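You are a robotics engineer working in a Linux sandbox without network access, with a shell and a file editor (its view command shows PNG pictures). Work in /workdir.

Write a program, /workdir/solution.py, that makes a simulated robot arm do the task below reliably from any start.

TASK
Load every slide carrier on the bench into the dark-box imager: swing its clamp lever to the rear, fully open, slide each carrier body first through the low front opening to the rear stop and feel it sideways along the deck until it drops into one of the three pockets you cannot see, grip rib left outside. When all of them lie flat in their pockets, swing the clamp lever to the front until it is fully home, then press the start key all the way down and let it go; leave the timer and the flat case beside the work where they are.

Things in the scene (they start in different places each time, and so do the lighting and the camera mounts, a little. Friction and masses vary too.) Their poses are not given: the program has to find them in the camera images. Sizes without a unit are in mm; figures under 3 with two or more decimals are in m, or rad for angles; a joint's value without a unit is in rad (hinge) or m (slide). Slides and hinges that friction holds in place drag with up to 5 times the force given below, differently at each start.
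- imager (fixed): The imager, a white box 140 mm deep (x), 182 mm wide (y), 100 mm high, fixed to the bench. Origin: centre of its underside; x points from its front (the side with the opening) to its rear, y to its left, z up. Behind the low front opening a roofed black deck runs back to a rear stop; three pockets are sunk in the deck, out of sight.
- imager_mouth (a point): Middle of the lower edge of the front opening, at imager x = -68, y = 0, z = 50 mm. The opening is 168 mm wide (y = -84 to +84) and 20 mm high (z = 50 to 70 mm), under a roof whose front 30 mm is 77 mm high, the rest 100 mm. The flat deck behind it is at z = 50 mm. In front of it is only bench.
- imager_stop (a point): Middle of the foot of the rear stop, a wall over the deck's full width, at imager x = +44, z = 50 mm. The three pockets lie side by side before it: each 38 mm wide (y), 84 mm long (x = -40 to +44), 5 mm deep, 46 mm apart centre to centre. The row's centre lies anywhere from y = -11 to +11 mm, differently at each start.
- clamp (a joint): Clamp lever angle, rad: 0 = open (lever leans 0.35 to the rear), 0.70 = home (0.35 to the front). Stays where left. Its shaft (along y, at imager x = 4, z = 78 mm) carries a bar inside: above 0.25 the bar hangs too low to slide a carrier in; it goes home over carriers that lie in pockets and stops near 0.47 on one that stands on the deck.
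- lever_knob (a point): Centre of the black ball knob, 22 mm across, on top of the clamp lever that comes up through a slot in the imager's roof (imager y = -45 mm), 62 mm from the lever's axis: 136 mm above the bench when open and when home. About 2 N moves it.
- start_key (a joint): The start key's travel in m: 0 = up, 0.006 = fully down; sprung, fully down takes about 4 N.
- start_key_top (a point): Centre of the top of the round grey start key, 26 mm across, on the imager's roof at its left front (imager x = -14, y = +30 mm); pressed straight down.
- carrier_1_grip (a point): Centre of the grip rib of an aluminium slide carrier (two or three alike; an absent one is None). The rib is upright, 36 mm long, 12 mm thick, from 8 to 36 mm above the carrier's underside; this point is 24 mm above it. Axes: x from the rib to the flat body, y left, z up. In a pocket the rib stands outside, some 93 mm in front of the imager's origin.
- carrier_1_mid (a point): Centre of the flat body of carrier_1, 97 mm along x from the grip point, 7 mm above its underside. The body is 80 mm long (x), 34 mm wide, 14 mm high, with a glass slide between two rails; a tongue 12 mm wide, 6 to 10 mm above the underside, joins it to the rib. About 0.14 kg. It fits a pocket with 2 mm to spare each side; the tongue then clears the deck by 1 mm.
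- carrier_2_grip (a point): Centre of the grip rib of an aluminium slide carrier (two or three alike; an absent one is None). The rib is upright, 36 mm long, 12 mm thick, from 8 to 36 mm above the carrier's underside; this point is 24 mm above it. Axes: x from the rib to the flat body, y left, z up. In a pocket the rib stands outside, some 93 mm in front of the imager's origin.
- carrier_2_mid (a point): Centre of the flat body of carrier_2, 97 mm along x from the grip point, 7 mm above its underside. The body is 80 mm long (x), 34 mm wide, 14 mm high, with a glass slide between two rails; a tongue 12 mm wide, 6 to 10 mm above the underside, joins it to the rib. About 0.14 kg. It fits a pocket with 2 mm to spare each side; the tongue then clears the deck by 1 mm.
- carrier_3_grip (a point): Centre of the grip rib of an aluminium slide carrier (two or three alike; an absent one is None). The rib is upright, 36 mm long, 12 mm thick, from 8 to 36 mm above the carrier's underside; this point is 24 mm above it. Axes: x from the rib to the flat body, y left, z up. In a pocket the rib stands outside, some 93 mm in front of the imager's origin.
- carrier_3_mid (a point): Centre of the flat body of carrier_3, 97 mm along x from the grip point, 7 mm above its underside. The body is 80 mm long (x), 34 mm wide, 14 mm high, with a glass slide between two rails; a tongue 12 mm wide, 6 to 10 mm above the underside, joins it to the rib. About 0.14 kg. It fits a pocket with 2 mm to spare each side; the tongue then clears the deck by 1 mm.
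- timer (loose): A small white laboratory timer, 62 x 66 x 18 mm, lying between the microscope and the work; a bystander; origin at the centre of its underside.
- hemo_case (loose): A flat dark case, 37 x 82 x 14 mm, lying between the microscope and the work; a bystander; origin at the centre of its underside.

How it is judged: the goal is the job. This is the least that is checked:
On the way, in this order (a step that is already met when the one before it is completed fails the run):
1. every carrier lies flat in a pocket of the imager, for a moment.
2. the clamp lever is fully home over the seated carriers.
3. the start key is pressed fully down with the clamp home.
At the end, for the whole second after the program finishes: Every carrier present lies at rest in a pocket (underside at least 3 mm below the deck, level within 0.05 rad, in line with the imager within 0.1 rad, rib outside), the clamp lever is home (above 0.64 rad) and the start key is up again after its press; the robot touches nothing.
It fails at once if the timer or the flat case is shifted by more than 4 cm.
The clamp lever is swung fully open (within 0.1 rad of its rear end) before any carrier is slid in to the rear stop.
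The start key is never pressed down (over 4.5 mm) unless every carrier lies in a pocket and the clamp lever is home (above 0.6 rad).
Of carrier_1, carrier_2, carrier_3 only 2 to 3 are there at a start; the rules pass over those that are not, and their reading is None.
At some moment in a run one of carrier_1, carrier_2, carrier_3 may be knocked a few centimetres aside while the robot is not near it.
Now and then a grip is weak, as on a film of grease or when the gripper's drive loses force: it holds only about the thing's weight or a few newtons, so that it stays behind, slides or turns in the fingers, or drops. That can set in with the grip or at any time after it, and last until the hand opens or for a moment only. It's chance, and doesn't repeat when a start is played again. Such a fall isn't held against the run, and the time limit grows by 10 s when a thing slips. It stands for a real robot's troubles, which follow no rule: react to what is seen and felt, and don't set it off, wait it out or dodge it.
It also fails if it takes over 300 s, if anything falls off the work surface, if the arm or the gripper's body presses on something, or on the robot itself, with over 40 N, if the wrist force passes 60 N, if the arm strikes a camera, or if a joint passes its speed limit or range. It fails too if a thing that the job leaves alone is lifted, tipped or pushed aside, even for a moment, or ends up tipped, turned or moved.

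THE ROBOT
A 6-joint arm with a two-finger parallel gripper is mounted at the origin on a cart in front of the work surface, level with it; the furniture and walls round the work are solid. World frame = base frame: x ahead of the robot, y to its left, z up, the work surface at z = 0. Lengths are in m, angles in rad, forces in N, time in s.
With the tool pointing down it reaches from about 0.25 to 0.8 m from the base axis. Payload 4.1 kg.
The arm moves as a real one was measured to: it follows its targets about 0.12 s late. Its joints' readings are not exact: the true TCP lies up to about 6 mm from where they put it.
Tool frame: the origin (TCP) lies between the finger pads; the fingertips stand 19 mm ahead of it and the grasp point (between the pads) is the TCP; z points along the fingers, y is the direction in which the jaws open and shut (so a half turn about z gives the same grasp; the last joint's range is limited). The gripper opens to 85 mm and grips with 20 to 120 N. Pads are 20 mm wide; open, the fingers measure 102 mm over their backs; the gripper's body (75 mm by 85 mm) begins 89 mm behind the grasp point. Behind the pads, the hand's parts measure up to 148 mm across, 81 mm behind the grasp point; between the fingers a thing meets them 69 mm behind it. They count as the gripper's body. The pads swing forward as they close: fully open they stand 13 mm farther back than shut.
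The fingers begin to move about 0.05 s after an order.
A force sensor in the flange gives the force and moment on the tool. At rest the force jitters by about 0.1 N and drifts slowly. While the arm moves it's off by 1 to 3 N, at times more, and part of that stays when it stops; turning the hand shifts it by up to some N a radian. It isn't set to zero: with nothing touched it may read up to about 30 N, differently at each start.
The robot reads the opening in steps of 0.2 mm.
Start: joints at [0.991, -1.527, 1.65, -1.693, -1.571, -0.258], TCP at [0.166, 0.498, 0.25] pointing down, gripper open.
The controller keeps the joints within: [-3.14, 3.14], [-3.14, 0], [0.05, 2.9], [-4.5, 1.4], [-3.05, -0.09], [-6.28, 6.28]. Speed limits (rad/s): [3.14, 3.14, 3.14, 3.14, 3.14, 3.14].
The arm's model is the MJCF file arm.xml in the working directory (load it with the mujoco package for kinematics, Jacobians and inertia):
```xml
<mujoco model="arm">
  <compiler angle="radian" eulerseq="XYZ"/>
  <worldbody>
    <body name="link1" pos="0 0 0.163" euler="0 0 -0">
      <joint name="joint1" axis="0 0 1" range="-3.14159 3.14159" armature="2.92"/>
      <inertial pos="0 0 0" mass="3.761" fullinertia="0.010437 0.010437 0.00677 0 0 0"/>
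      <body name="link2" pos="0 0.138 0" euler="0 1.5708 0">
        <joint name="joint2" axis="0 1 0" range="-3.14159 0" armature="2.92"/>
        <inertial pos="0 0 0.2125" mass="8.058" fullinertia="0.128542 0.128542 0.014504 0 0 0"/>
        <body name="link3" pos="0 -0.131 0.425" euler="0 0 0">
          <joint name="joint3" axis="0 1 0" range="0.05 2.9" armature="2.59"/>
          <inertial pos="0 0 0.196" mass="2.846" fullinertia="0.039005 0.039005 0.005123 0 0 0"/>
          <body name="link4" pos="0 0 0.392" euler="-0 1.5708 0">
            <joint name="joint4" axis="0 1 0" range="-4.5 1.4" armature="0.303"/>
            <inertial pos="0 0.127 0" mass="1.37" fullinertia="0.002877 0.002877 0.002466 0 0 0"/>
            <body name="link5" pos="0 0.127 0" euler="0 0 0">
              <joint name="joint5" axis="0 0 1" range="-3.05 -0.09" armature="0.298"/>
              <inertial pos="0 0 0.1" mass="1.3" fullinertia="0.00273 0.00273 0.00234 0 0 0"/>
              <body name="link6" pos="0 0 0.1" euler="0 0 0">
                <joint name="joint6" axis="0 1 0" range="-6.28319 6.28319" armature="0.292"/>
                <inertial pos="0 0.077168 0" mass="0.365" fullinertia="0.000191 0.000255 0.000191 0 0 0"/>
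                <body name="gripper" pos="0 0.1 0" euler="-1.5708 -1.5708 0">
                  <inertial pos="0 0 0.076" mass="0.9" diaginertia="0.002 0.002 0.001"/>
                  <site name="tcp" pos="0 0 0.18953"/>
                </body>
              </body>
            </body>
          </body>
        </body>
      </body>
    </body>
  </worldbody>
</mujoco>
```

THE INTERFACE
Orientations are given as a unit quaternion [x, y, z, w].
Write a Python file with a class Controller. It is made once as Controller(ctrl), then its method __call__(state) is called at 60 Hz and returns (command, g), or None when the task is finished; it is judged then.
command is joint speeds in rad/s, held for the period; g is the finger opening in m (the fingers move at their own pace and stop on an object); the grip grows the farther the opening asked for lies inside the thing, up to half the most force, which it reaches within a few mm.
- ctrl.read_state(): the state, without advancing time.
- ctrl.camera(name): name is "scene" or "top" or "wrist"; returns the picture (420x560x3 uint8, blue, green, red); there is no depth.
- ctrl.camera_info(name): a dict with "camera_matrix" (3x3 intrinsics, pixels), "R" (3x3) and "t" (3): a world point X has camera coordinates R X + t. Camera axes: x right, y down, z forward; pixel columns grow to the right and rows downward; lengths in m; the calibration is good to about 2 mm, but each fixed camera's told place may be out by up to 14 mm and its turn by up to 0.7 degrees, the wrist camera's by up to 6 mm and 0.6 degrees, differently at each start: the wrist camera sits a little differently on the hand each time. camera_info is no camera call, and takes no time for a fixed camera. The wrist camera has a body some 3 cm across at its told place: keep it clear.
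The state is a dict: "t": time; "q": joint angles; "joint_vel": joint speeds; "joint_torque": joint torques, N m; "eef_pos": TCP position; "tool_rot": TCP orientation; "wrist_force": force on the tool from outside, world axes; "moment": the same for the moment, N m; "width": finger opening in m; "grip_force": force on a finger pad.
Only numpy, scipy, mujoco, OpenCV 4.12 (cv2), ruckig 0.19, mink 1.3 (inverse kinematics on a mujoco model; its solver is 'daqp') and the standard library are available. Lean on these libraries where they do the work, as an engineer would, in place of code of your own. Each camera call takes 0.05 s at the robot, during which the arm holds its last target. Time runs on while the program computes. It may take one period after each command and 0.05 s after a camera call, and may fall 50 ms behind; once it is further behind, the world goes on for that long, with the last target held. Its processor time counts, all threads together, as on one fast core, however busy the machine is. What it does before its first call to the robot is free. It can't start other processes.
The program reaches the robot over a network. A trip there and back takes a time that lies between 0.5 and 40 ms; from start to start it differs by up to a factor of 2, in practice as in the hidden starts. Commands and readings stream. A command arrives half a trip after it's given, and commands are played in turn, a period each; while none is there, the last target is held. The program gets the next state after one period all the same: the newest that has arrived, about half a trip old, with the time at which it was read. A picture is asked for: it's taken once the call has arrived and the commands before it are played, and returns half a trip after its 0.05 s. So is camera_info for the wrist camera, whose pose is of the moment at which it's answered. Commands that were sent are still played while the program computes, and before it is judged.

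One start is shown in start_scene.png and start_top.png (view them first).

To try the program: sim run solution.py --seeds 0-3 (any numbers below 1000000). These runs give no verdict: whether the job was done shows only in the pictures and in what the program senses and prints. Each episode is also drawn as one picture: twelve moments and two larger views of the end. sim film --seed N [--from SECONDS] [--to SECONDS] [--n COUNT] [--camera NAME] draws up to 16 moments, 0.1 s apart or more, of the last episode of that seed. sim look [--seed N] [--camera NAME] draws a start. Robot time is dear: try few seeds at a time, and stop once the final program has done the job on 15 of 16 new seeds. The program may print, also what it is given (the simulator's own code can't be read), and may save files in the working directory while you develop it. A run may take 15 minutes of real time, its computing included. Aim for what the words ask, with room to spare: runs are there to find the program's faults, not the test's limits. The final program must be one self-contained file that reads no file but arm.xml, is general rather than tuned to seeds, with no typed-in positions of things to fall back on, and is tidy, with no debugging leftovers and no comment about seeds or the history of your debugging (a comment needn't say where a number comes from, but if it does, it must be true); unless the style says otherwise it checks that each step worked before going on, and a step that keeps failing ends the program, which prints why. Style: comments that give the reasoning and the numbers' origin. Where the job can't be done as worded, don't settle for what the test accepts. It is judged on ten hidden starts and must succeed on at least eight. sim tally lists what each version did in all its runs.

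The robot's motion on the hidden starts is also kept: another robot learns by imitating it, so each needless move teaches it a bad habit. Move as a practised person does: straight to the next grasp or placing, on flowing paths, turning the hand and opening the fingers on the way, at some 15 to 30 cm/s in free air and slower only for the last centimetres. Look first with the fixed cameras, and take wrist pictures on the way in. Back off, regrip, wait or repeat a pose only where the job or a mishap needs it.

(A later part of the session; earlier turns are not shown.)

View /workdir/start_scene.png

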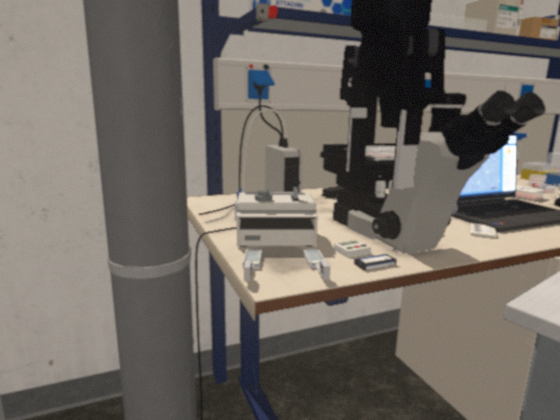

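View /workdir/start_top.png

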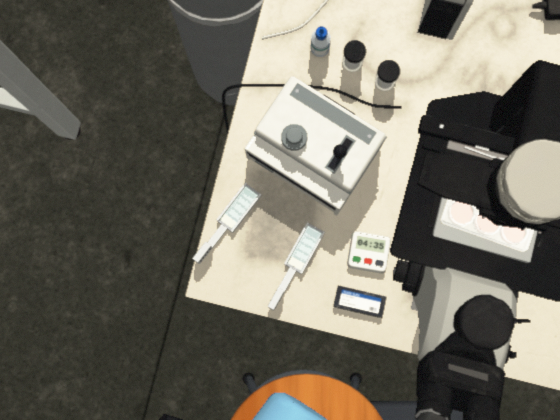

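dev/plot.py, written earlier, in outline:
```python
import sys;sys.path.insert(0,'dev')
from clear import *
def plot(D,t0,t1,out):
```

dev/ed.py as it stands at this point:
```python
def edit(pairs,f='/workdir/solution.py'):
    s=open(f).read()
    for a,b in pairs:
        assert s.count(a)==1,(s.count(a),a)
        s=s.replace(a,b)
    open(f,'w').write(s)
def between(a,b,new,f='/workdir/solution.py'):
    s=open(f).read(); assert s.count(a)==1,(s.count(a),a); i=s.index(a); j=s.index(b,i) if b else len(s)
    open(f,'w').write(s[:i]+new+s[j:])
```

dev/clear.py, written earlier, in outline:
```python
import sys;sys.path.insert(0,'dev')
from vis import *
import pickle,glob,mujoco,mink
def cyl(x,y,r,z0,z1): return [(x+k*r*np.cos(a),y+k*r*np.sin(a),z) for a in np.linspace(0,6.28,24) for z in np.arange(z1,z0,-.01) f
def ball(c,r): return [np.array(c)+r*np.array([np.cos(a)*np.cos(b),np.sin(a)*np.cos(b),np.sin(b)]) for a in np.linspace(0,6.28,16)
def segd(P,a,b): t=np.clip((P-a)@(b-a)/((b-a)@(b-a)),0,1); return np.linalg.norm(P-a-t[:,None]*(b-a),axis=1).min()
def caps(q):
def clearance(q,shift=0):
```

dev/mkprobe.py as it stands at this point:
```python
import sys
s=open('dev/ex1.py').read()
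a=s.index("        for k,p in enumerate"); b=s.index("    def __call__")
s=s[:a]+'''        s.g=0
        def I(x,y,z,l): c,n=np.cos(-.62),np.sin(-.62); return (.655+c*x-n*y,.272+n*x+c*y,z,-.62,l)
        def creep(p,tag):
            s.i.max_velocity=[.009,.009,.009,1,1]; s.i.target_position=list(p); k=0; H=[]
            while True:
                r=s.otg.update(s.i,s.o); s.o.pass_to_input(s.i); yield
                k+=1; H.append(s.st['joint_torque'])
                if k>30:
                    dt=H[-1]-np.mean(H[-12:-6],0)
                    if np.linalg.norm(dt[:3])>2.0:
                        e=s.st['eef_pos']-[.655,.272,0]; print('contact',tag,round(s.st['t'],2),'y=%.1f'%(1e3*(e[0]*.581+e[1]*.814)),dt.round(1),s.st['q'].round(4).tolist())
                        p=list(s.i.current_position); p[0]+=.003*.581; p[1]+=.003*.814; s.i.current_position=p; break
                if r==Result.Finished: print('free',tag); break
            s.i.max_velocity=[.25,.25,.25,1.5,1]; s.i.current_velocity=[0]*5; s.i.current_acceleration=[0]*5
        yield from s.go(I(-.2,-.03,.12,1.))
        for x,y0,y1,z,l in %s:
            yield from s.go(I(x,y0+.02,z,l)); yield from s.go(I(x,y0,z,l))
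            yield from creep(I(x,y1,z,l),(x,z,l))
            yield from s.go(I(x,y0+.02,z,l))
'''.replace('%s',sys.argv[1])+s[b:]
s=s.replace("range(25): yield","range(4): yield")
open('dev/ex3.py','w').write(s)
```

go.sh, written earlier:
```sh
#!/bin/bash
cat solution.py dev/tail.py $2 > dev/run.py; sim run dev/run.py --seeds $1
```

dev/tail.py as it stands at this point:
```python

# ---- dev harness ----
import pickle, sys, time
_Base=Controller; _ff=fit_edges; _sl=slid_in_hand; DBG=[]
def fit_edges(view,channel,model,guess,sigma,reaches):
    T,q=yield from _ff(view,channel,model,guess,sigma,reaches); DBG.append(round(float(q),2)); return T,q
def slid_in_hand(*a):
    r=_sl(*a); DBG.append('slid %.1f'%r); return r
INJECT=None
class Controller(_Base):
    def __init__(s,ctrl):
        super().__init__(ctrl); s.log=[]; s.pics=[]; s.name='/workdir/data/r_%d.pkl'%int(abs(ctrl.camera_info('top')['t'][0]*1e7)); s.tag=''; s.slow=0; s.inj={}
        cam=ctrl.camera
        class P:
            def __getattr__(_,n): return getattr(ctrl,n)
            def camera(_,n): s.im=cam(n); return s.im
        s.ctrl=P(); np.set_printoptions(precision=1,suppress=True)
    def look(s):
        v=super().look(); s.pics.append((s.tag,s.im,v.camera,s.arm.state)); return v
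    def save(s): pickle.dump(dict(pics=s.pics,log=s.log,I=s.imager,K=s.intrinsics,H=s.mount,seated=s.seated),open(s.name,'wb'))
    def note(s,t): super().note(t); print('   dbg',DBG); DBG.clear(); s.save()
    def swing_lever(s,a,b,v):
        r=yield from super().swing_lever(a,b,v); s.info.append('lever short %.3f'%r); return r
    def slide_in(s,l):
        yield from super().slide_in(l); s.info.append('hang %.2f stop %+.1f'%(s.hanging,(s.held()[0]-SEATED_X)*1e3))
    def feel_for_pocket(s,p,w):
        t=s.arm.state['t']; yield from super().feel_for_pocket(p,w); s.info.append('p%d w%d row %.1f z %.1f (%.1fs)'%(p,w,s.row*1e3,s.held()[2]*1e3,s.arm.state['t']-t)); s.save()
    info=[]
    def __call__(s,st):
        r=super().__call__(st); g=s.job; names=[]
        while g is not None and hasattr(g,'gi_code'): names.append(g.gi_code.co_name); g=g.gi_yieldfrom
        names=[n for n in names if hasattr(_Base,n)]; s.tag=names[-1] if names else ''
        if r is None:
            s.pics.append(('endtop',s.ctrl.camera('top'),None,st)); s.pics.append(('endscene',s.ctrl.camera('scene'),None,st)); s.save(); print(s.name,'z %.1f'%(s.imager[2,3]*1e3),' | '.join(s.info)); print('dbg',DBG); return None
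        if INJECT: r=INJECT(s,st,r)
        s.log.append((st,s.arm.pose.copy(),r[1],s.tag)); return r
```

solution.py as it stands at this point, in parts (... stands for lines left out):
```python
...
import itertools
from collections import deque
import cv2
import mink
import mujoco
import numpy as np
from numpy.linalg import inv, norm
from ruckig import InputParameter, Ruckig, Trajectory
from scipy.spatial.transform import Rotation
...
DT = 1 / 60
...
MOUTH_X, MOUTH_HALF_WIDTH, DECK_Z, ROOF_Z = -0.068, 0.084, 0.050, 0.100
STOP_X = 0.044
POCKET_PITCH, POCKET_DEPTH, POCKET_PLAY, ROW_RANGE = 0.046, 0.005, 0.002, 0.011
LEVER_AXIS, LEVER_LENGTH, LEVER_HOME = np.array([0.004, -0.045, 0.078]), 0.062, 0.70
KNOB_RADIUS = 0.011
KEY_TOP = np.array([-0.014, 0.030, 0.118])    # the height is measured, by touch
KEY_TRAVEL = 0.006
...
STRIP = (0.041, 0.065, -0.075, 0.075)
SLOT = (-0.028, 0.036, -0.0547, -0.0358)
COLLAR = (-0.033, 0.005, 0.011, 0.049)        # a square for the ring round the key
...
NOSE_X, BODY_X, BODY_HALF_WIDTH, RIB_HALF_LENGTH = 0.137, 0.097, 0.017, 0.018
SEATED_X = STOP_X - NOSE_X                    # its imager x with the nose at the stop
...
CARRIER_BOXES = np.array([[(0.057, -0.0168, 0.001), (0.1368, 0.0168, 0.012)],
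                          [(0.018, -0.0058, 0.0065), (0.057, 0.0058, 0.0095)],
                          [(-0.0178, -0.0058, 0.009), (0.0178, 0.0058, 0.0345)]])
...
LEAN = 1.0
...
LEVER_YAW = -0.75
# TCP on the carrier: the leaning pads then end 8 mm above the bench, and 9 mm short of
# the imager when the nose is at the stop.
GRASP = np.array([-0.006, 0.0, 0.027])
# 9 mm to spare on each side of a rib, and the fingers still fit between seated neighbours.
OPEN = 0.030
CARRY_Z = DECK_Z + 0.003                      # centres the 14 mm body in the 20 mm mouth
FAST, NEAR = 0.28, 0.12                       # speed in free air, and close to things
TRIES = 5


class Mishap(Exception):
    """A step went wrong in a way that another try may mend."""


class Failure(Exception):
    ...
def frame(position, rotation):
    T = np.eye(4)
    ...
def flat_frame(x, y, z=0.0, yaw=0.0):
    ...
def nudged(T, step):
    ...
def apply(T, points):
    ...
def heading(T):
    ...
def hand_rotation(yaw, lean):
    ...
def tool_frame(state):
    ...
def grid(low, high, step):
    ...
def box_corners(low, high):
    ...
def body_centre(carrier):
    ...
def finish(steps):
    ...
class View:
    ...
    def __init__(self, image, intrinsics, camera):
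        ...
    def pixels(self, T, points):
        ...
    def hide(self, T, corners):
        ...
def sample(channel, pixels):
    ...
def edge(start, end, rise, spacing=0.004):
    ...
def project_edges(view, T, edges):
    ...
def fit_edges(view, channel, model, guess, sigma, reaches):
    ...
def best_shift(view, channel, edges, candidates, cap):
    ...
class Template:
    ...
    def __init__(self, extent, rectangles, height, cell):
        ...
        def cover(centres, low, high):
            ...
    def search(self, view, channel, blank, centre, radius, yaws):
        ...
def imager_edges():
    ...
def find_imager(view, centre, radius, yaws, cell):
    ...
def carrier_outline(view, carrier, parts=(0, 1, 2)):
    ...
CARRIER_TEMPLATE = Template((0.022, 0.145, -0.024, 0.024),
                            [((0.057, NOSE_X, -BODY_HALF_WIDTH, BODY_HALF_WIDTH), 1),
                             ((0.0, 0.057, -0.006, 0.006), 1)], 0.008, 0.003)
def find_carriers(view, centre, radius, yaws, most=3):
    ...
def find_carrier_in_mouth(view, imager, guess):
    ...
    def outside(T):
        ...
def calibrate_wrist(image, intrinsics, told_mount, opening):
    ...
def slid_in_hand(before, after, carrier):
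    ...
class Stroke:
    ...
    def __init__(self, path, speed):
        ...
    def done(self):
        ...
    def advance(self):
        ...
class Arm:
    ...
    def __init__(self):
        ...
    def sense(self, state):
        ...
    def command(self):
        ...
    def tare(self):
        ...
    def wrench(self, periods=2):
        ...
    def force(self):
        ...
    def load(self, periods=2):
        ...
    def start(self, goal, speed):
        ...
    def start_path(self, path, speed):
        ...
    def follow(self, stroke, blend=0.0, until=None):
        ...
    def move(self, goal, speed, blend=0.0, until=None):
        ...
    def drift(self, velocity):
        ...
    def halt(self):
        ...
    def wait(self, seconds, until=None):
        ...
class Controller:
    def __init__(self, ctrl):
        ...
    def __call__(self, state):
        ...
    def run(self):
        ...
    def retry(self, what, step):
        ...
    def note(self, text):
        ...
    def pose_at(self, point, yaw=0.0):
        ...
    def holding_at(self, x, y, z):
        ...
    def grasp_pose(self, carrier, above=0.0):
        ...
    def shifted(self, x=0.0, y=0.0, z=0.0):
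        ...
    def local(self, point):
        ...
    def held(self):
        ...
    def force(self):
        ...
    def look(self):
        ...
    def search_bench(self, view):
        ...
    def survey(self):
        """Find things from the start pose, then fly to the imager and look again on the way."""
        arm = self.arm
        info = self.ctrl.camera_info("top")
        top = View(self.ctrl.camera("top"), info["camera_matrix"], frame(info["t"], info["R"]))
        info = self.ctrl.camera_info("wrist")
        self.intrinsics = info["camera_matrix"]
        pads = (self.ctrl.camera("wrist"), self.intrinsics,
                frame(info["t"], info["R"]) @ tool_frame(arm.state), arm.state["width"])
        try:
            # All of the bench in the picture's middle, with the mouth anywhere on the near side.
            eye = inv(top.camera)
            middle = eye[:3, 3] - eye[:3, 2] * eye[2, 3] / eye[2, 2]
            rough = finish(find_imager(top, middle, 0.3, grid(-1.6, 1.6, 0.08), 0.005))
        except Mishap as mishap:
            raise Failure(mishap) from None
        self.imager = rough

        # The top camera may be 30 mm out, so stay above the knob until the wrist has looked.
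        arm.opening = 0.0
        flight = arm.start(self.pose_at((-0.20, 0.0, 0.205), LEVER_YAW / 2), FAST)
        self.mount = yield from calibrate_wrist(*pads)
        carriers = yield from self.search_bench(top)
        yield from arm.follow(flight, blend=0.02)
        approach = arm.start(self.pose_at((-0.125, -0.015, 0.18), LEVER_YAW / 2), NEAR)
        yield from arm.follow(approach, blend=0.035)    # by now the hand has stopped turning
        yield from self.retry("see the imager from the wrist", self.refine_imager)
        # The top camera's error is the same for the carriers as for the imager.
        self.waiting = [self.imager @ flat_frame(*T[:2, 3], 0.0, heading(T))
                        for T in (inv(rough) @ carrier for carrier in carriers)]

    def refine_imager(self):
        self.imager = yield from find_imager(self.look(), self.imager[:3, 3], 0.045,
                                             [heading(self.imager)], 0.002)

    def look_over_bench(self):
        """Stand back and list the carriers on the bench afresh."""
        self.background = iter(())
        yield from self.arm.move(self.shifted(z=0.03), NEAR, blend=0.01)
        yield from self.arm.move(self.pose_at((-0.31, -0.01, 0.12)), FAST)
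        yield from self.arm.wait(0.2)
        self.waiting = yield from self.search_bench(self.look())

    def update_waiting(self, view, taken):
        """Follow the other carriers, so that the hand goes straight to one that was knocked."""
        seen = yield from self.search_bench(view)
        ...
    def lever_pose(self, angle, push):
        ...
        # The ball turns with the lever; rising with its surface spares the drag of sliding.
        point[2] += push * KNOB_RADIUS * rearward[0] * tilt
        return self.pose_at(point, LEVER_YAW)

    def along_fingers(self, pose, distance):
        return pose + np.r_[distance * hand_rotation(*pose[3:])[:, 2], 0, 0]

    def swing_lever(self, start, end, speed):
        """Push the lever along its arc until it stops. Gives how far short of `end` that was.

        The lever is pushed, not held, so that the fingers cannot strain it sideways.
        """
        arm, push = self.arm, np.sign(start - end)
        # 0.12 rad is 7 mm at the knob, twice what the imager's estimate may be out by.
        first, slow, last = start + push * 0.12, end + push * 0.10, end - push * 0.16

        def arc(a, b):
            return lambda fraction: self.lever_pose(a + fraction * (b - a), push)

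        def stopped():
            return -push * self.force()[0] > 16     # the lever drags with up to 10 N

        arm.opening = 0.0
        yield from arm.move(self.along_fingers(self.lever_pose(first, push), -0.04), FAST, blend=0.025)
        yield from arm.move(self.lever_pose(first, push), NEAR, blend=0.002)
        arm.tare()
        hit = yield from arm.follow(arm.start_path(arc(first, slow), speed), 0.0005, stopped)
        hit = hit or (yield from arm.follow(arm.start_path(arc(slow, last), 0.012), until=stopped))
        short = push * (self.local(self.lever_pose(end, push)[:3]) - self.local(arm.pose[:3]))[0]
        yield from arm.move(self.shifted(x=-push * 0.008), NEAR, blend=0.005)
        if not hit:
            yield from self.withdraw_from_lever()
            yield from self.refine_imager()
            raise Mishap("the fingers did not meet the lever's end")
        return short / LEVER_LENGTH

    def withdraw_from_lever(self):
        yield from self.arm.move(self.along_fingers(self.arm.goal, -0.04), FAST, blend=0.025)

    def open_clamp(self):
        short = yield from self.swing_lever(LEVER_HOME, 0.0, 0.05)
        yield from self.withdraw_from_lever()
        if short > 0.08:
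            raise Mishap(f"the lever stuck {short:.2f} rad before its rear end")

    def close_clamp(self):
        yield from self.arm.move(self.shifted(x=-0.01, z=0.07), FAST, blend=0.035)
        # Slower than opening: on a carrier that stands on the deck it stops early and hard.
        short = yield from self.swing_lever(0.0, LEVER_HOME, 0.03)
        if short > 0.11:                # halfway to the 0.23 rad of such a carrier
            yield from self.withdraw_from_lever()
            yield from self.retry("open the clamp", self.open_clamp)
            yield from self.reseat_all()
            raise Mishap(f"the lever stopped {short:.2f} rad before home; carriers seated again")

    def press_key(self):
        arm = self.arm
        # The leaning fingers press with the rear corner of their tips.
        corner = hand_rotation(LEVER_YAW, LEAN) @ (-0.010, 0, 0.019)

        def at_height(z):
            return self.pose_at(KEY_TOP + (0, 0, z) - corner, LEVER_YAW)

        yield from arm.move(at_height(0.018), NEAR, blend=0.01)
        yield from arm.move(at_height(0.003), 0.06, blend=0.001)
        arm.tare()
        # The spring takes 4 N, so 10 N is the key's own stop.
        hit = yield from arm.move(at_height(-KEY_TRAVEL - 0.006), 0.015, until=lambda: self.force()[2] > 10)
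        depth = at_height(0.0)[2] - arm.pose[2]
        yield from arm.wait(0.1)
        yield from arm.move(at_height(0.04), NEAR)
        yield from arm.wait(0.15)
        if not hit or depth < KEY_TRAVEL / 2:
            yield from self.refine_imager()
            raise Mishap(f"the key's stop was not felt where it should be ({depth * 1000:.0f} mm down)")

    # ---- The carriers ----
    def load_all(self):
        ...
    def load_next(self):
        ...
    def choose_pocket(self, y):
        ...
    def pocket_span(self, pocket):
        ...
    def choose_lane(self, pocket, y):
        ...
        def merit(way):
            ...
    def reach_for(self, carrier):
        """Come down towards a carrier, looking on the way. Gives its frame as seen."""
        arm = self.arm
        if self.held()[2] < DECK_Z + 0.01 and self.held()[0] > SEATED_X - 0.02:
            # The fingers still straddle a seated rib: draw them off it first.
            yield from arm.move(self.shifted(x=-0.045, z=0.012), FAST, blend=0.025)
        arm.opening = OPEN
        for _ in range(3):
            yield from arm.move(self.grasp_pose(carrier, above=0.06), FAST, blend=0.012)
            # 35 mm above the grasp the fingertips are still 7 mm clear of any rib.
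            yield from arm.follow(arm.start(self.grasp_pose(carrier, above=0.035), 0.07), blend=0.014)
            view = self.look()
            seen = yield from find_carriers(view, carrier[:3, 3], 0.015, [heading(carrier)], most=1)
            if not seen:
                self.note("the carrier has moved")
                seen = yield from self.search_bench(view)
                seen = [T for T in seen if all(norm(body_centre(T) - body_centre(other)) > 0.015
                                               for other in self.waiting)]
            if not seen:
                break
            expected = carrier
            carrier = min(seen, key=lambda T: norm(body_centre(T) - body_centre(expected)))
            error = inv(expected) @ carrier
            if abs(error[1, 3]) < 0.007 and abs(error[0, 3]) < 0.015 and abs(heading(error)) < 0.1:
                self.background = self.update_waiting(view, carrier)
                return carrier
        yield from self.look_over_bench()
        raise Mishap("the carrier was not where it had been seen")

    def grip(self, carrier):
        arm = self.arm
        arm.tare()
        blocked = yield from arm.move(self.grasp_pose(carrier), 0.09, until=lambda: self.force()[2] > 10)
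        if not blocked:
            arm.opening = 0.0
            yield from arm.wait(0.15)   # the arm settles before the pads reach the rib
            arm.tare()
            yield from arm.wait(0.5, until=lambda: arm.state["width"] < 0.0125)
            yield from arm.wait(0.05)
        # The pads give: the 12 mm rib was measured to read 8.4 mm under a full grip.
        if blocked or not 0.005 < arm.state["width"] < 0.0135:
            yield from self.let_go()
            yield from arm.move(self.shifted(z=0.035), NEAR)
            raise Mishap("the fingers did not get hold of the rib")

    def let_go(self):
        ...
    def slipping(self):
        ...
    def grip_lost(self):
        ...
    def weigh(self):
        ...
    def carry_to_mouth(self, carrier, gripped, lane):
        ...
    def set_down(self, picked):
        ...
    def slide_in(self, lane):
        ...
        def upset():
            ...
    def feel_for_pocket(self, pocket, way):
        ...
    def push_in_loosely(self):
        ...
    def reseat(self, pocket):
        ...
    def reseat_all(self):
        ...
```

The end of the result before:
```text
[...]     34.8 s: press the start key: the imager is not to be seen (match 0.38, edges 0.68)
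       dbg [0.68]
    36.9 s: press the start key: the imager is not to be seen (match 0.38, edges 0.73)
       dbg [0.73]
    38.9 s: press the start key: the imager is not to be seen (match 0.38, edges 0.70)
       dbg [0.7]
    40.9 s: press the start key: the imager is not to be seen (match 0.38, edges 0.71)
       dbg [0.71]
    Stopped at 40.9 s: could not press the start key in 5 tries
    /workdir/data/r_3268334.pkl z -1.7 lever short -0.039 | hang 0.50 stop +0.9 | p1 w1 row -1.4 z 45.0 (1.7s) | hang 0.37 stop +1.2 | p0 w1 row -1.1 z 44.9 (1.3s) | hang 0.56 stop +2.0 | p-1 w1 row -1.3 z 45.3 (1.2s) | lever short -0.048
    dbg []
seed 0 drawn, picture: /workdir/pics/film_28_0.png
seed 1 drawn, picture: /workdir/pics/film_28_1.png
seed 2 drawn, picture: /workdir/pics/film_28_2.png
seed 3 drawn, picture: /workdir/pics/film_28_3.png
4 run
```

```bash
cd /workdir; python - <<'E'
import sys;sys.path.insert(0,'dev')
from plot import *
D=pickle.load(open('data/r_3420510.pkl','rb')); plot(D,19.5,27,'pics/b.png')
sheet([p[1] for p in D['pics'][-3:]],'pics/a.png')
print(min((clearance(l[0]['q']),l[0]['t']) for l in D['log'][::4]))
E
grep -n "KEY_TOP" solution.py
```

View /workdir/pics/b.png

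View /workdir/pics/a.png

```text
((np.float64(0.032168447616013555), 'eye'), 18.75)
33:KEY_TOP = np.array([-0.014, 0.030, 0.118])    # the height is measured, by touch
727:            return self.pose_at(KEY_TOP + (0, 0, z) - corner, LEVER_YAW)
```

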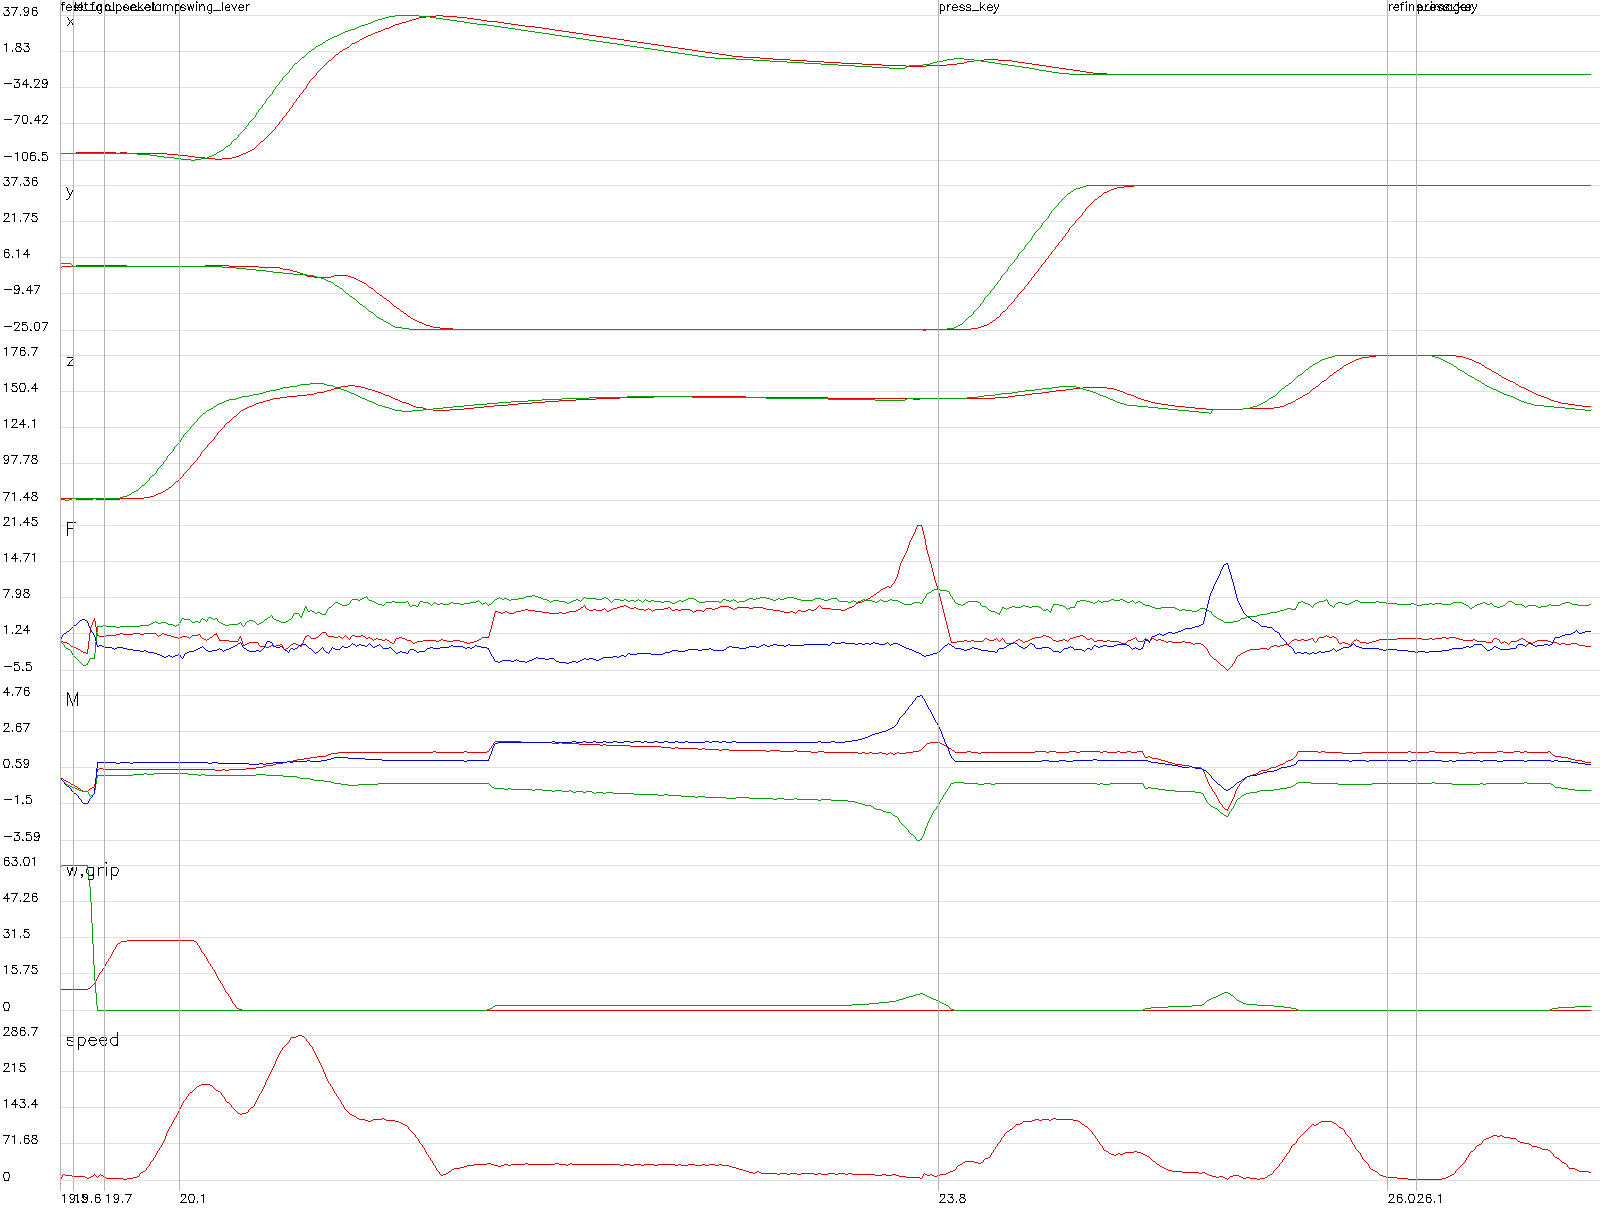

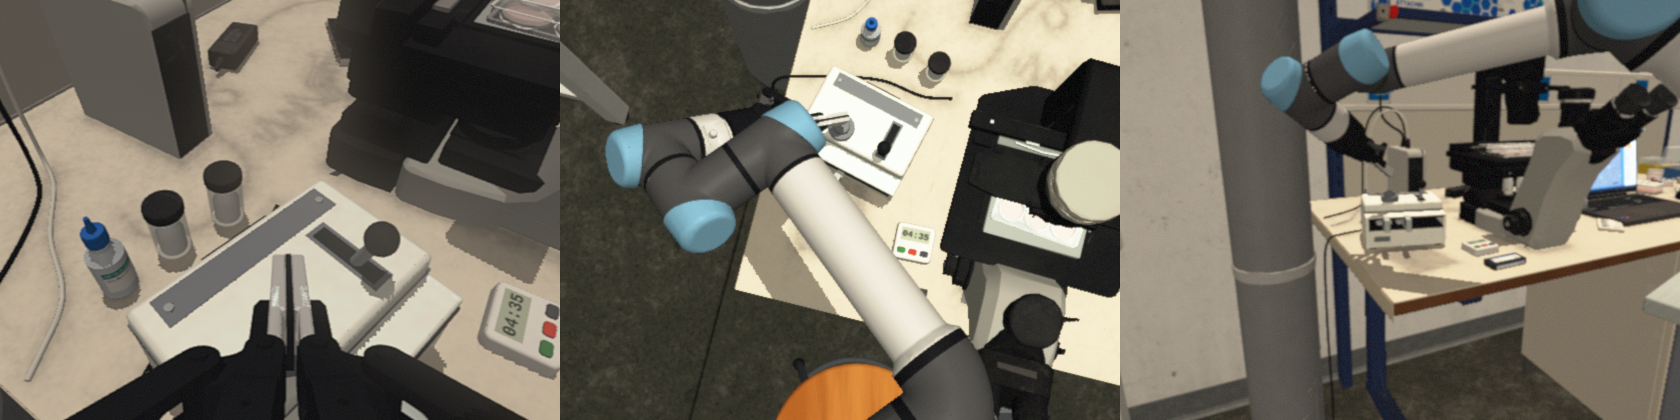

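```bash
cd /workdir; cat > dev/t14.py <<'E'
import sys;sys.path.insert(0,'.')
from solution import *
import pickle,glob
np.set_printoptions(precision=1,suppress=True,linewidth=200)
for f in sorted(glob.glob('data/r_*')):
    D=pickle.load(open(f,'rb')); I=D['I']; L=[l for l in D['log'] if l[3]=='press_key'][:200]
    z=np.array([apply(inv(I)@tool_frame(l[0]),(-.01,0,.019))[2] for l in L])*1e3; g=np.array([l[0]['grip_force'] for l in L]); fz=np.array([l[0]['wrist_force'][2] for l in L])
    k=np.argmax(fz); on=k-np.argmax(g[k::-1]<.05); off=k+np.argmax(g[k:]<.05)
    print(f,'touch',z[on].round(1),'bottom',z[k].round(1),'leave',z[off].round(1),(fz-fz[on-3])[on:k+1:2])
    V=np.array([l[0]['joint_vel'] for l in D['log']]); print('   ',[(j,round(D['log'][abs(V[:,j]).argmax()][0]['t'],1),abs(V[:,j]).max().round(1)) for j in (3,4,5)])
E
python dev/t14.py
```

```text
data/r_3268334.pkl touch 125.4 bottom 117.8 leave 126.4 [ 0.4  1.3  2.2  2.5  3.2  3.7  3.6  3.9  4.1  4.4  7.  10.9 13.6 16.4]
    [(3, 27.3, np.float64(2.7)), (4, 1.3, np.float64(1.3)), (5, 1.6, np.float64(2.1))]
data/r_3409250.pkl touch 124.6 bottom 117.4 leave 126.0 [ 0.   1.3  1.7  2.2  2.6  2.9  3.4  3.3  3.2  3.8  3.8  9.4 12.  14.6]
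    [(3, 20.1, np.float64(2.7)), (4, 1.3, np.float64(1.2)), (5, 1.6, np.float64(2.2))]
data/r_3420510.pkl touch 126.0 bottom 118.3 leave 118.3 [-0.1  1.5  1.8  2.   2.7  2.4  2.7  2.9  3.4  3.7  9.  11.4 14.4 15.7]
    [(3, 20.8, np.float64(2.7)), (4, 1.4, np.float64(1.3)), (5, 1.6, np.float64(2.2))]
data/r_3463294.pkl touch 124.6 bottom 117.4 leave 126.0 [-0.6  0.7  1.7  1.8  2.1  2.1  2.3  2.5  2.8  3.6  3.9  9.2 11.7 14.2]
    [(3, 27.3, np.float64(2.7)), (4, 1.3, np.float64(1.2)), (5, 1.6, np.float64(2.2))]
```

```bash
cd /workdir; python - <<'E'
import sys;sys.path.insert(0,'dev')
from ed import *
edit([
("0.030, 0.118])    # the height is measured, by touch","0.030, 0.1255])   # the height was measured by touch"),
("""    def refine_imager(self):
        self.imager = yield from find_imager(self.look(), self.imager[:3, 3], 0.045,
                                             [heading(self.imager)], 0.002)
""","""    def refine_imager(self):
        self.imager = yield from find_imager(self.look(), self.imager[:3, 3], 0.045,
                                             [heading(self.imager)], 0.002)

    def look_at_imager_again(self):
        yield from self.arm.move(self.shifted(z=0.04), NEAR, blend=0.01)
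        yield from self.arm.move(self.pose_at(VIEWPOINT, LEVER_YAW / 2), TURNING)
        yield from self.arm.wait(0.2)
        yield from self.refine_imager()
"""),
("self.pose_at((-0.125, -0.015, 0.18), LEVER_YAW / 2)","self.pose_at(VIEWPOINT, LEVER_YAW / 2)"),
("""        yield from self.retry("see the imager from the wrist", self.refine_imager)
""","""        try:
            yield from self.refine_imager()
        except Mishap:
            yield from self.retry("see the imager from the wrist", self.look_at_imager_again)
"""),
("""FAST, NEAR = 0.28, 0.12                       # speed in free air, and close to things
""","""VIEWPOINT = (-0.125, -0.015, 0.18)            # on the way to the lever; shows the whole roof
FAST, NEAR = 0.28, 0.12                       # speed in free air, and close to things
TURNING = 0.18                                # joint 4 spins fast when the leaning hand turns
"""),
("""        yield from arm.wait(0.15)
        if not hit or depth < KEY_TRAVEL / 2:
            yield from self.refine_imager()
""","""        yield from arm.wait(0.15)
        if not hit or depth < KEY_TRAVEL / 2:
            yield from self.look_at_imager_again()
"""),
("""        yield from arm.move(at_height(0.018), NEAR, blend=0.01)
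        yield from arm.move(at_height(0.003), 0.06, blend=0.001)
        arm.tare()
""","""        # The fingers leave the knob no higher than the key's top, so they rise as they start.
        yield from arm.move(self.shifted(z=max(at_height(0.016)[2] - arm.goal[2], 0)), NEAR, blend=0.016)
        yield from arm.move(at_height(0.016), 0.15, blend=0.008)
        arm.tare()
        yield from arm.move(at_height(0.0), 0.06, blend=0.001)
"""),
("at_height(-KEY_TRAVEL - 0.006), 0.015,","at_height(-KEY_TRAVEL - 0.007), 0.015,"),
])
between("    def swing_lever","    def press_key",'''    def swing_lever(self, start, end, speed):
        """Push the lever along its arc until it stops. Gives the rad still missing to `end`.

        The lever is pushed, not held, so that the fingers cannot strain it sideways.
        """
        arm, push = self.arm, np.sign(start - end)
        # 0.06 rad is 4 mm at the knob, twice the error seen in the imager's estimate.
        first, slow, last = start + push * 0.10, end + push * 0.06, end - push * 0.17

        def arc(a, b):
            return lambda fraction: self.lever_pose(a + fraction * (b - a), push)

        def resists(limit):
            return lambda: -push * self.force()[0] > limit

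        arm.opening = 0.0
        # Come in along the fingers, beside the knob, from a little above.
        entry = self.lever_pose(first, push)
        yield from arm.move(self.along_fingers(entry, -0.04) + (0, 0, 0.008, 0, 0), TURNING, blend=0.02)
        yield from arm.move(entry, NEAR, blend=0.003)
        arm.tare()
        # The lever drags with up to 10 N, and was measured to need 5 N more to go home.
        hit = yield from arm.follow(arm.start_path(arc(first, slow), speed), 0.0005, resists(16))
        hit = hit or (yield from arm.follow(arm.start_path(arc(slow, last), 0.015), until=resists(19)))
        short = push * (self.local(self.lever_pose(end, push)[:3]) - self.local(arm.pose[:3]))[0]
        yield from arm.move(self.shifted(x=-push * 0.008), NEAR, blend=0.005)
        if not hit:
            yield from self.look_at_imager_again()
            raise Mishap("the fingers did not meet the lever's end")
        return (short + 0.0025) / LEVER_LENGTH      # the arm was measured to give 2.5 mm

    def withdraw_from_lever(self):
        goal = self.along_fingers(self.arm.goal, -0.04) + (0, 0, 0.008, 0, 0)
        yield from self.arm.move(goal, FAST, blend=0.025)

    def open_clamp(self):
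        short = yield from self.swing_lever(LEVER_HOME, 0.0, 0.05)
        yield from self.withdraw_from_lever()
        if short > 0.08:
            raise Mishap(f"the lever stuck {short:.2f} rad before its rear end")

    def close_clamp(self):
        # Up off the last rib, to where the fingertips pass 20 mm over the start key.
        rise = KEY_TOP[2] + 0.04 - self.local(self.arm.goal[:3])[2]
        yield from self.arm.move(self.shifted(x=-0.008, z=max(rise, 0)), FAST, blend=0.045)
        # Slower than opening: on a carrier that stands on the deck it stops early and hard.
        short = yield from self.swing_lever(0.0, LEVER_HOME, 0.035)
        if short > 0.06:
            self.note(f"the lever stopped {short:.2f} rad before home; seating the carriers again")
            yield from self.withdraw_from_lever()
            yield from self.retry("open the clamp", self.open_clamp)
            yield from self.reseat_all()
            raise Mishap("it was blocked")

''')
edit([("""        for _ in range(3):
            yield from arm.move(self.grasp_pose(carrier, above=0.06), FAST, blend=0.012)
""","""        for _ in range(3):
            yield from arm.move(self.grasp_pose(carrier, above=0.06), FAST, blend=0.012)
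""")])
E
cat > dev/geo.py <<'E'
import sys;sys.path.insert(0,'.');sys.path.insert(0,'dev')
import clear
from solution import *
import pickle,glob
def check(f):
    D=pickle.load(open(f,'rb')); Ii=inv(D['I']); best={}
    def upd(k,d,l):
        if d<best.get(k,(9,))[0]: best[k]=(d,l[0]['t'],l[3])
    pad=np.array([(x,y,z) for x in(-.01,0,.01) for y in (0,.0085) for z in np.arange(.019,-.05,-.005)])
    for n,l in enumerate(D['log']):
        w=l[0]['width']/2; P=np.r_[pad+(0,w,0),(pad+(0,w,0))*(1,-1,1),[(x,y,z) for x in(-.02,.02) for y in np.arange(-.065,.066,.013) for z in(-.06,-.08)],[(x,y,-.089) for x in(-.038,.038) for y in(-.04,0,.04)]]
        P=apply(Ii@tool_frame(l[0]),P)
        if l[3]!='press_key': upd('key',np.hypot(np.maximum(np.hypot(P[:,0]+.014,P[:,1]-.03)-.013,0),np.maximum(P[:,2]-.1255,0)).min(),l)
        for b in (((-.04,-.091,0),(.07,.091,.1)),((-.069,-.091,0),(.07,.091,.077))): upd('box',norm(np.maximum(np.maximum(b[0]-P,P-b[1]),0),axis=1).min(),l)
        upd('bench',P[:,2].min(),l)
        if n%4==0: upd('scope',clear.clearance(l[0]['q'])[0],l)
    V=np.array([l[0]['joint_vel'] for l in D['log']]); k=abs(V).max(1).argmax()
    err=[norm(apply(np.eye(4),a[1][:3])-b[0]['eef_pos']) for a,b in zip(D['log'],D['log'][8:])]
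    print(f[7:-4],{k:'%.0f@%.1f %s'%(v[0]*1e3,v[1],v[2]) for k,v in best.items()},'qd %.1f@%.1f'%(abs(V).max(),D['log'][k][0]['t']))
for f in (sys.argv[1:] or sorted(glob.glob('data/r_*'))): check(f)
E
rm data/r_*; sed -i "s/print('dbg',DBG); return None/return None/; s/print('   dbg',DBG); DBG.clear()/print('   dbg',DBG[-8:]); DBG.clear()/" dev/tail.py; dev/go.sh 4-7 | grep -v drawn; python dev/geo.py
```

```text
seed 4: ran (34.32 s)
  peaks (forces smoothed over 0.04 s; joint_speed as a share of its limit): {'wrist_N': 27.19, 'joint_speed': 0.71}
  printed:
    Done: 3 carriers seated, clamp home, start key pressed.
    /workdir/data/r_3404586.pkl z -2.5 lever short -0.002 | hang 0.47 stop +0.2 | p1 w-1 row -1.5 z 45.0 (1.9s) | hang 0.55 stop +0.5 | p0 w1 row -1.5 z 45.0 (1.3s) | hang 0.45 stop +1.1 | p-1 w1 row -1.2 z 44.9 (1.3s) | lever short -0.006
seed 5: ran (27.27 s)
  peaks (forces smoothed over 0.04 s; joint_speed as a share of its limit): {'wrist_N': 27.33, 'joint_speed': 0.7}
  printed:
    Done: 2 carriers seated, clamp home, start key pressed.
    /workdir/data/r_3366615.pkl z -1.2 lever short -0.015 | hang 0.40 stop +1.3 | p0 w1 row -2.2 z 45.1 (1.6s) | hang 0.43 stop +1.8 | p-1 w1 row -1.9 z 45.0 (1.3s) | lever short -0.005
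seed 6: ran (34.98 s)
  peaks (forces smoothed over 0.04 s; joint_speed as a share of its limit): {'wrist_N': 29.04, 'joint_speed': 0.68}
  printed:
    Done: 3 carriers seated, clamp home, start key pressed.
    /workdir/data/r_2999409.pkl z -1.8 lever short -0.010 | hang 0.45 stop +0.9 | p1 w1 row 3.2 z 44.9 (2.0s) | hang 0.45 stop +1.3 | p0 w1 row 3.6 z 44.9 (1.3s) | hang 0.53 stop +1.3 | p-1 w1 row 3.7 z 45.0 (1.3s) | lever short -0.001
seed 7: ran (33.88 s)
  peaks (forces smoothed over 0.04 s; joint_speed as a share of its limit): {'wrist_N': 26.77, 'joint_speed': 0.69}
  printed:
    Done: 3 carriers seated, clamp home, start key pressed.
    /workdir/data/r_3074765.pkl z -2.9 lever short -0.011 | hang 0.39 stop +0.6 | p1 w-1 row 9.3 z 45.0 (1.2s) | hang 0.56 stop +1.1 | p0 w1 row 9.4 z 45.0 (1.3s) | hang 0.48 stop +1.3 | p-1 w1 row 9.6 z 45.0 (1.3s) | lever short -0.004
4 run
2999409 {'key': '28@29.0 swing_lever', 'box': '7@25.8 feel_for_pocket', 'bench': '8@7.7 grip', 'scope': '14@26.1 feel_for_pocket'} qd 2.1@1.6
3074765 {'key': '28@27.9 swing_lever', 'box': '7@24.8 feel_for_pocket', 'bench': '8@21.2 grip', 'scope': '17@25.1 feel_for_pocket'} qd 2.2@1.6
3366615 {'key': '28@21.2 swing_lever', 'box': '7@18.1 feel_for_pocket', 'bench': '8@7.6 grip', 'scope': '21@18.4 feel_for_pocket'} qd 2.2@1.6
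3404586 {'key': '28@28.3 swing_lever', 'box': '7@25.1 feel_for_pocket', 'bench': '8@7.7 grip', 'scope': '22@25.4 feel_for_pocket'} qd 2.2@1.6
```

```bash
cd /workdir; cat > dev/t15.py <<'E'
import sys;sys.path.insert(0,'dev')
from clear import *
# probe frame had the imager at (.655,.272,-.62); the true one was (.650,.271,-.627); top-camera frame (.659,.266)
off=np.array([.650-.659,.271-.266])
for x,y,yaw in ((.657,.27,-.59),(.645,.262,-.567),(.669,.264,-.552),(.645,.26,-.52)):
  I=planar(x+off[0],y+off[1],0,yaw); print((x,y,yaw))
  for name,p,dy in (('pocket',(-.101,-.06,.072),0),('pick',(-.25,-.088,.027),.08),('knocked',(-.25,-.12,.027),.1),('knock+yaw',(-.25,-.10,.027),.35),('lever',(.038,-.025,.14),-.75)):
    print('  %-10s'%name,end='')
    for lean in (.9,1.,1.1,1.2,1.3):
      q=ik(transform(apply(I,p),Rotation.from_euler('ZY',[yaw+dy,-lean]).as_matrix()@np.diag([1,-1,-1.]))); c=clearance(q); print('%4.2f %4d %-5s q5 %.2f'%(lean,c[0]*1e3,c[1],q[4]),end=' |')
    print()
E
python dev/t15.py
```

```text
(0.657, 0.27, -0.59)
  pocket    0.90    9 eye   q5 -2.39 |1.00   10 eye   q5 -2.49 |1.10   14 eye   q5 -2.59 |1.20   22 eye   q5 -2.68 |1.30   34 eye   q5 -2.76 |
  pick      0.90   25 eye   q5 -2.45 |1.00   35 eye   q5 -2.56 |1.10   46 eye   q5 -2.66 |1.20   57 eye   q5 -2.76 |1.30   68 eye   q5 -2.86 |
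  knocked   0.90   10 eye   q5 -2.45 |1.00   22 eye   q5 -2.55 |1.10   34 eye   q5 -2.65 |1.20   46 eye   q5 -2.76 |1.30   60 eye   q5 -2.86 |
  knock+yaw 0.90   -3 eye   q5 -2.33 |1.00    9 eye   q5 -2.43 |1.10   25 eye   q5 -2.52 |1.20   44 eye   q5 -2.61 |1.30   65 eye   q5 -2.69 |
  lever     0.90   36 slid  q5 -2.44 |1.00   42 slid  q5 -2.52 |1.10   40 eye   q5 -2.60 |1.20   39 eye   q5 -2.68 |1.30   36 eye   q5 -2.74 |
(0.645, 0.262, -0.567)
  pocket    0.90   -3 eye   q5 -2.38 |1.00   -1 eye   q5 -2.48 |1.10    3 eye   q5 -2.57 |1.20   13 eye   q5 -2.66 |1.30   27 eye   q5 -2.75 |
  pick      0.90   17 eye   q5 -2.45 |1.00   28 eye   q5 -2.55 |1.10   40 eye   q5 -2.66 |1.20   52 eye   q5 -2.76 |1.30   65 eye   q5 -2.86 |
  knocked   0.90    6 eye   q5 -2.44 |1.00   17 eye   q5 -2.55 |1.10   29 eye   q5 -2.65 |1.20   42 eye   q5 -2.75 |1.30   57 eye   q5 -2.85 |
  knock+yaw 0.90   -6 eye   q5 -2.32 |1.00    4 eye   q5 -2.41 |1.10   19 eye   q5 -2.51 |1.20   40 eye   q5 -2.59 |1.30   63 eye   q5 -2.67 |
  lever     0.90   33 slid  q5 -2.44 |1.00   41 slid  q5 -2.53 |1.10   47 eye   q5 -2.61 |1.20   45 eye   q5 -2.69 |1.30   41 eye   q5 -2.76 |
(0.669, 0.264, -0.552)
  pocket    0.90    1 eye   q5 -2.36 |1.00    2 eye   q5 -2.45 |1.10    7 eye   q5 -2.55 |1.20   15 eye   q5 -2.63 |1.30   28 eye   q5 -2.71 |
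  pick      0.90    9 eye   q5 -2.43 |1.00   20 eye   q5 -2.54 |1.10   32 eye   q5 -2.64 |1.20   45 eye   q5 -2.74 |1.30   60 eye   q5 -2.84 |
  knocked   0.90   -5 eye   q5 -2.42 |1.00    6 eye   q5 -2.52 |1.10   20 eye   q5 -2.63 |1.20   35 eye   q5 -2.73 |1.30   53 eye   q5 -2.83 |
  knock+yaw 0.90  -19 eye   q5 -2.28 |1.00   -7 eye   q5 -2.37 |1.10    9 eye   q5 -2.46 |1.20   29 eye   q5 -2.54 |1.30   53 eye   q5 -2.61 |
  lever     0.90   29 slid  q5 -2.45 |1.00   35 slid  q5 -2.54 |1.10   39 eye   q5 -2.63 |1.20   37 eye   q5 -2.71 |1.30   35 eye   q5 -2.78 |
(0.645, 0.26, -0.52)
  pocket    0.90  -15 eye   q5 -2.35 |1.00  -12 eye   q5 -2.44 |1.10   -5 eye   q5 -2.53 |1.20    6 eye   q5 -2.62 |1.30   20 eye   q5 -2.69 |
  pick      0.90    5 eye   q5 -2.43 |1.00   17 eye   q5 -2.53 |1.10   30 eye   q5 -2.64 |1.20   44 eye   q5 -2.74 |1.30   61 eye   q5 -2.84 |
  knocked   0.90   -2 eye   q5 -2.42 |1.00    8 eye   q5 -2.52 |1.10   20 eye   q5 -2.63 |1.20   35 eye   q5 -2.73 |1.30   55 eye   q5 -2.82 |
  knock+yaw 0.90  -14 eye   q5 -2.27 |1.00   -5 eye   q5 -2.36 |1.10    8 eye   q5 -2.45 |1.20   30 eye   q5 -2.53 |1.30   55 eye   q5 -2.60 |
  lever     0.90   31 slid  q5 -2.46 |1.00   39 slid  q5 -2.55 |1.10   48 slid  q5 -2.63 |1.20   49 eye   q5 -2.71 |1.30   46 eye   q5 -2.79 |
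```

```bash
cd /workdir; python dev/mkprobe.py "[(-.255,-.11,-.135,.035,1.25),(-.2,-.09,-.092,.08,1.25),(-.103,-.085,-.15,.07,1.25)]"; sim run dev/ex3.py --seeds 0 | grep -v drawn
```

```text
seed 0: ran (17.01 s)
  peaks (forces smoothed over 0.04 s; joint_speed as a share of its limit): {'wrist_N': 1.63, 'joint_speed': 0.45}
  printed:
    free (-0.255, 0.035, 1.25)
    free (-0.2, 0.08, 1.25)
    contact (-0.103, 0.07, 1.25) 14.91 y=-135.7 [-1.5 -0.9  1.4  0.   0.   0. ] [0.6652, -0.8384, 2.1877, -3.6238, -2.7153, 0.8207]
1 run
```

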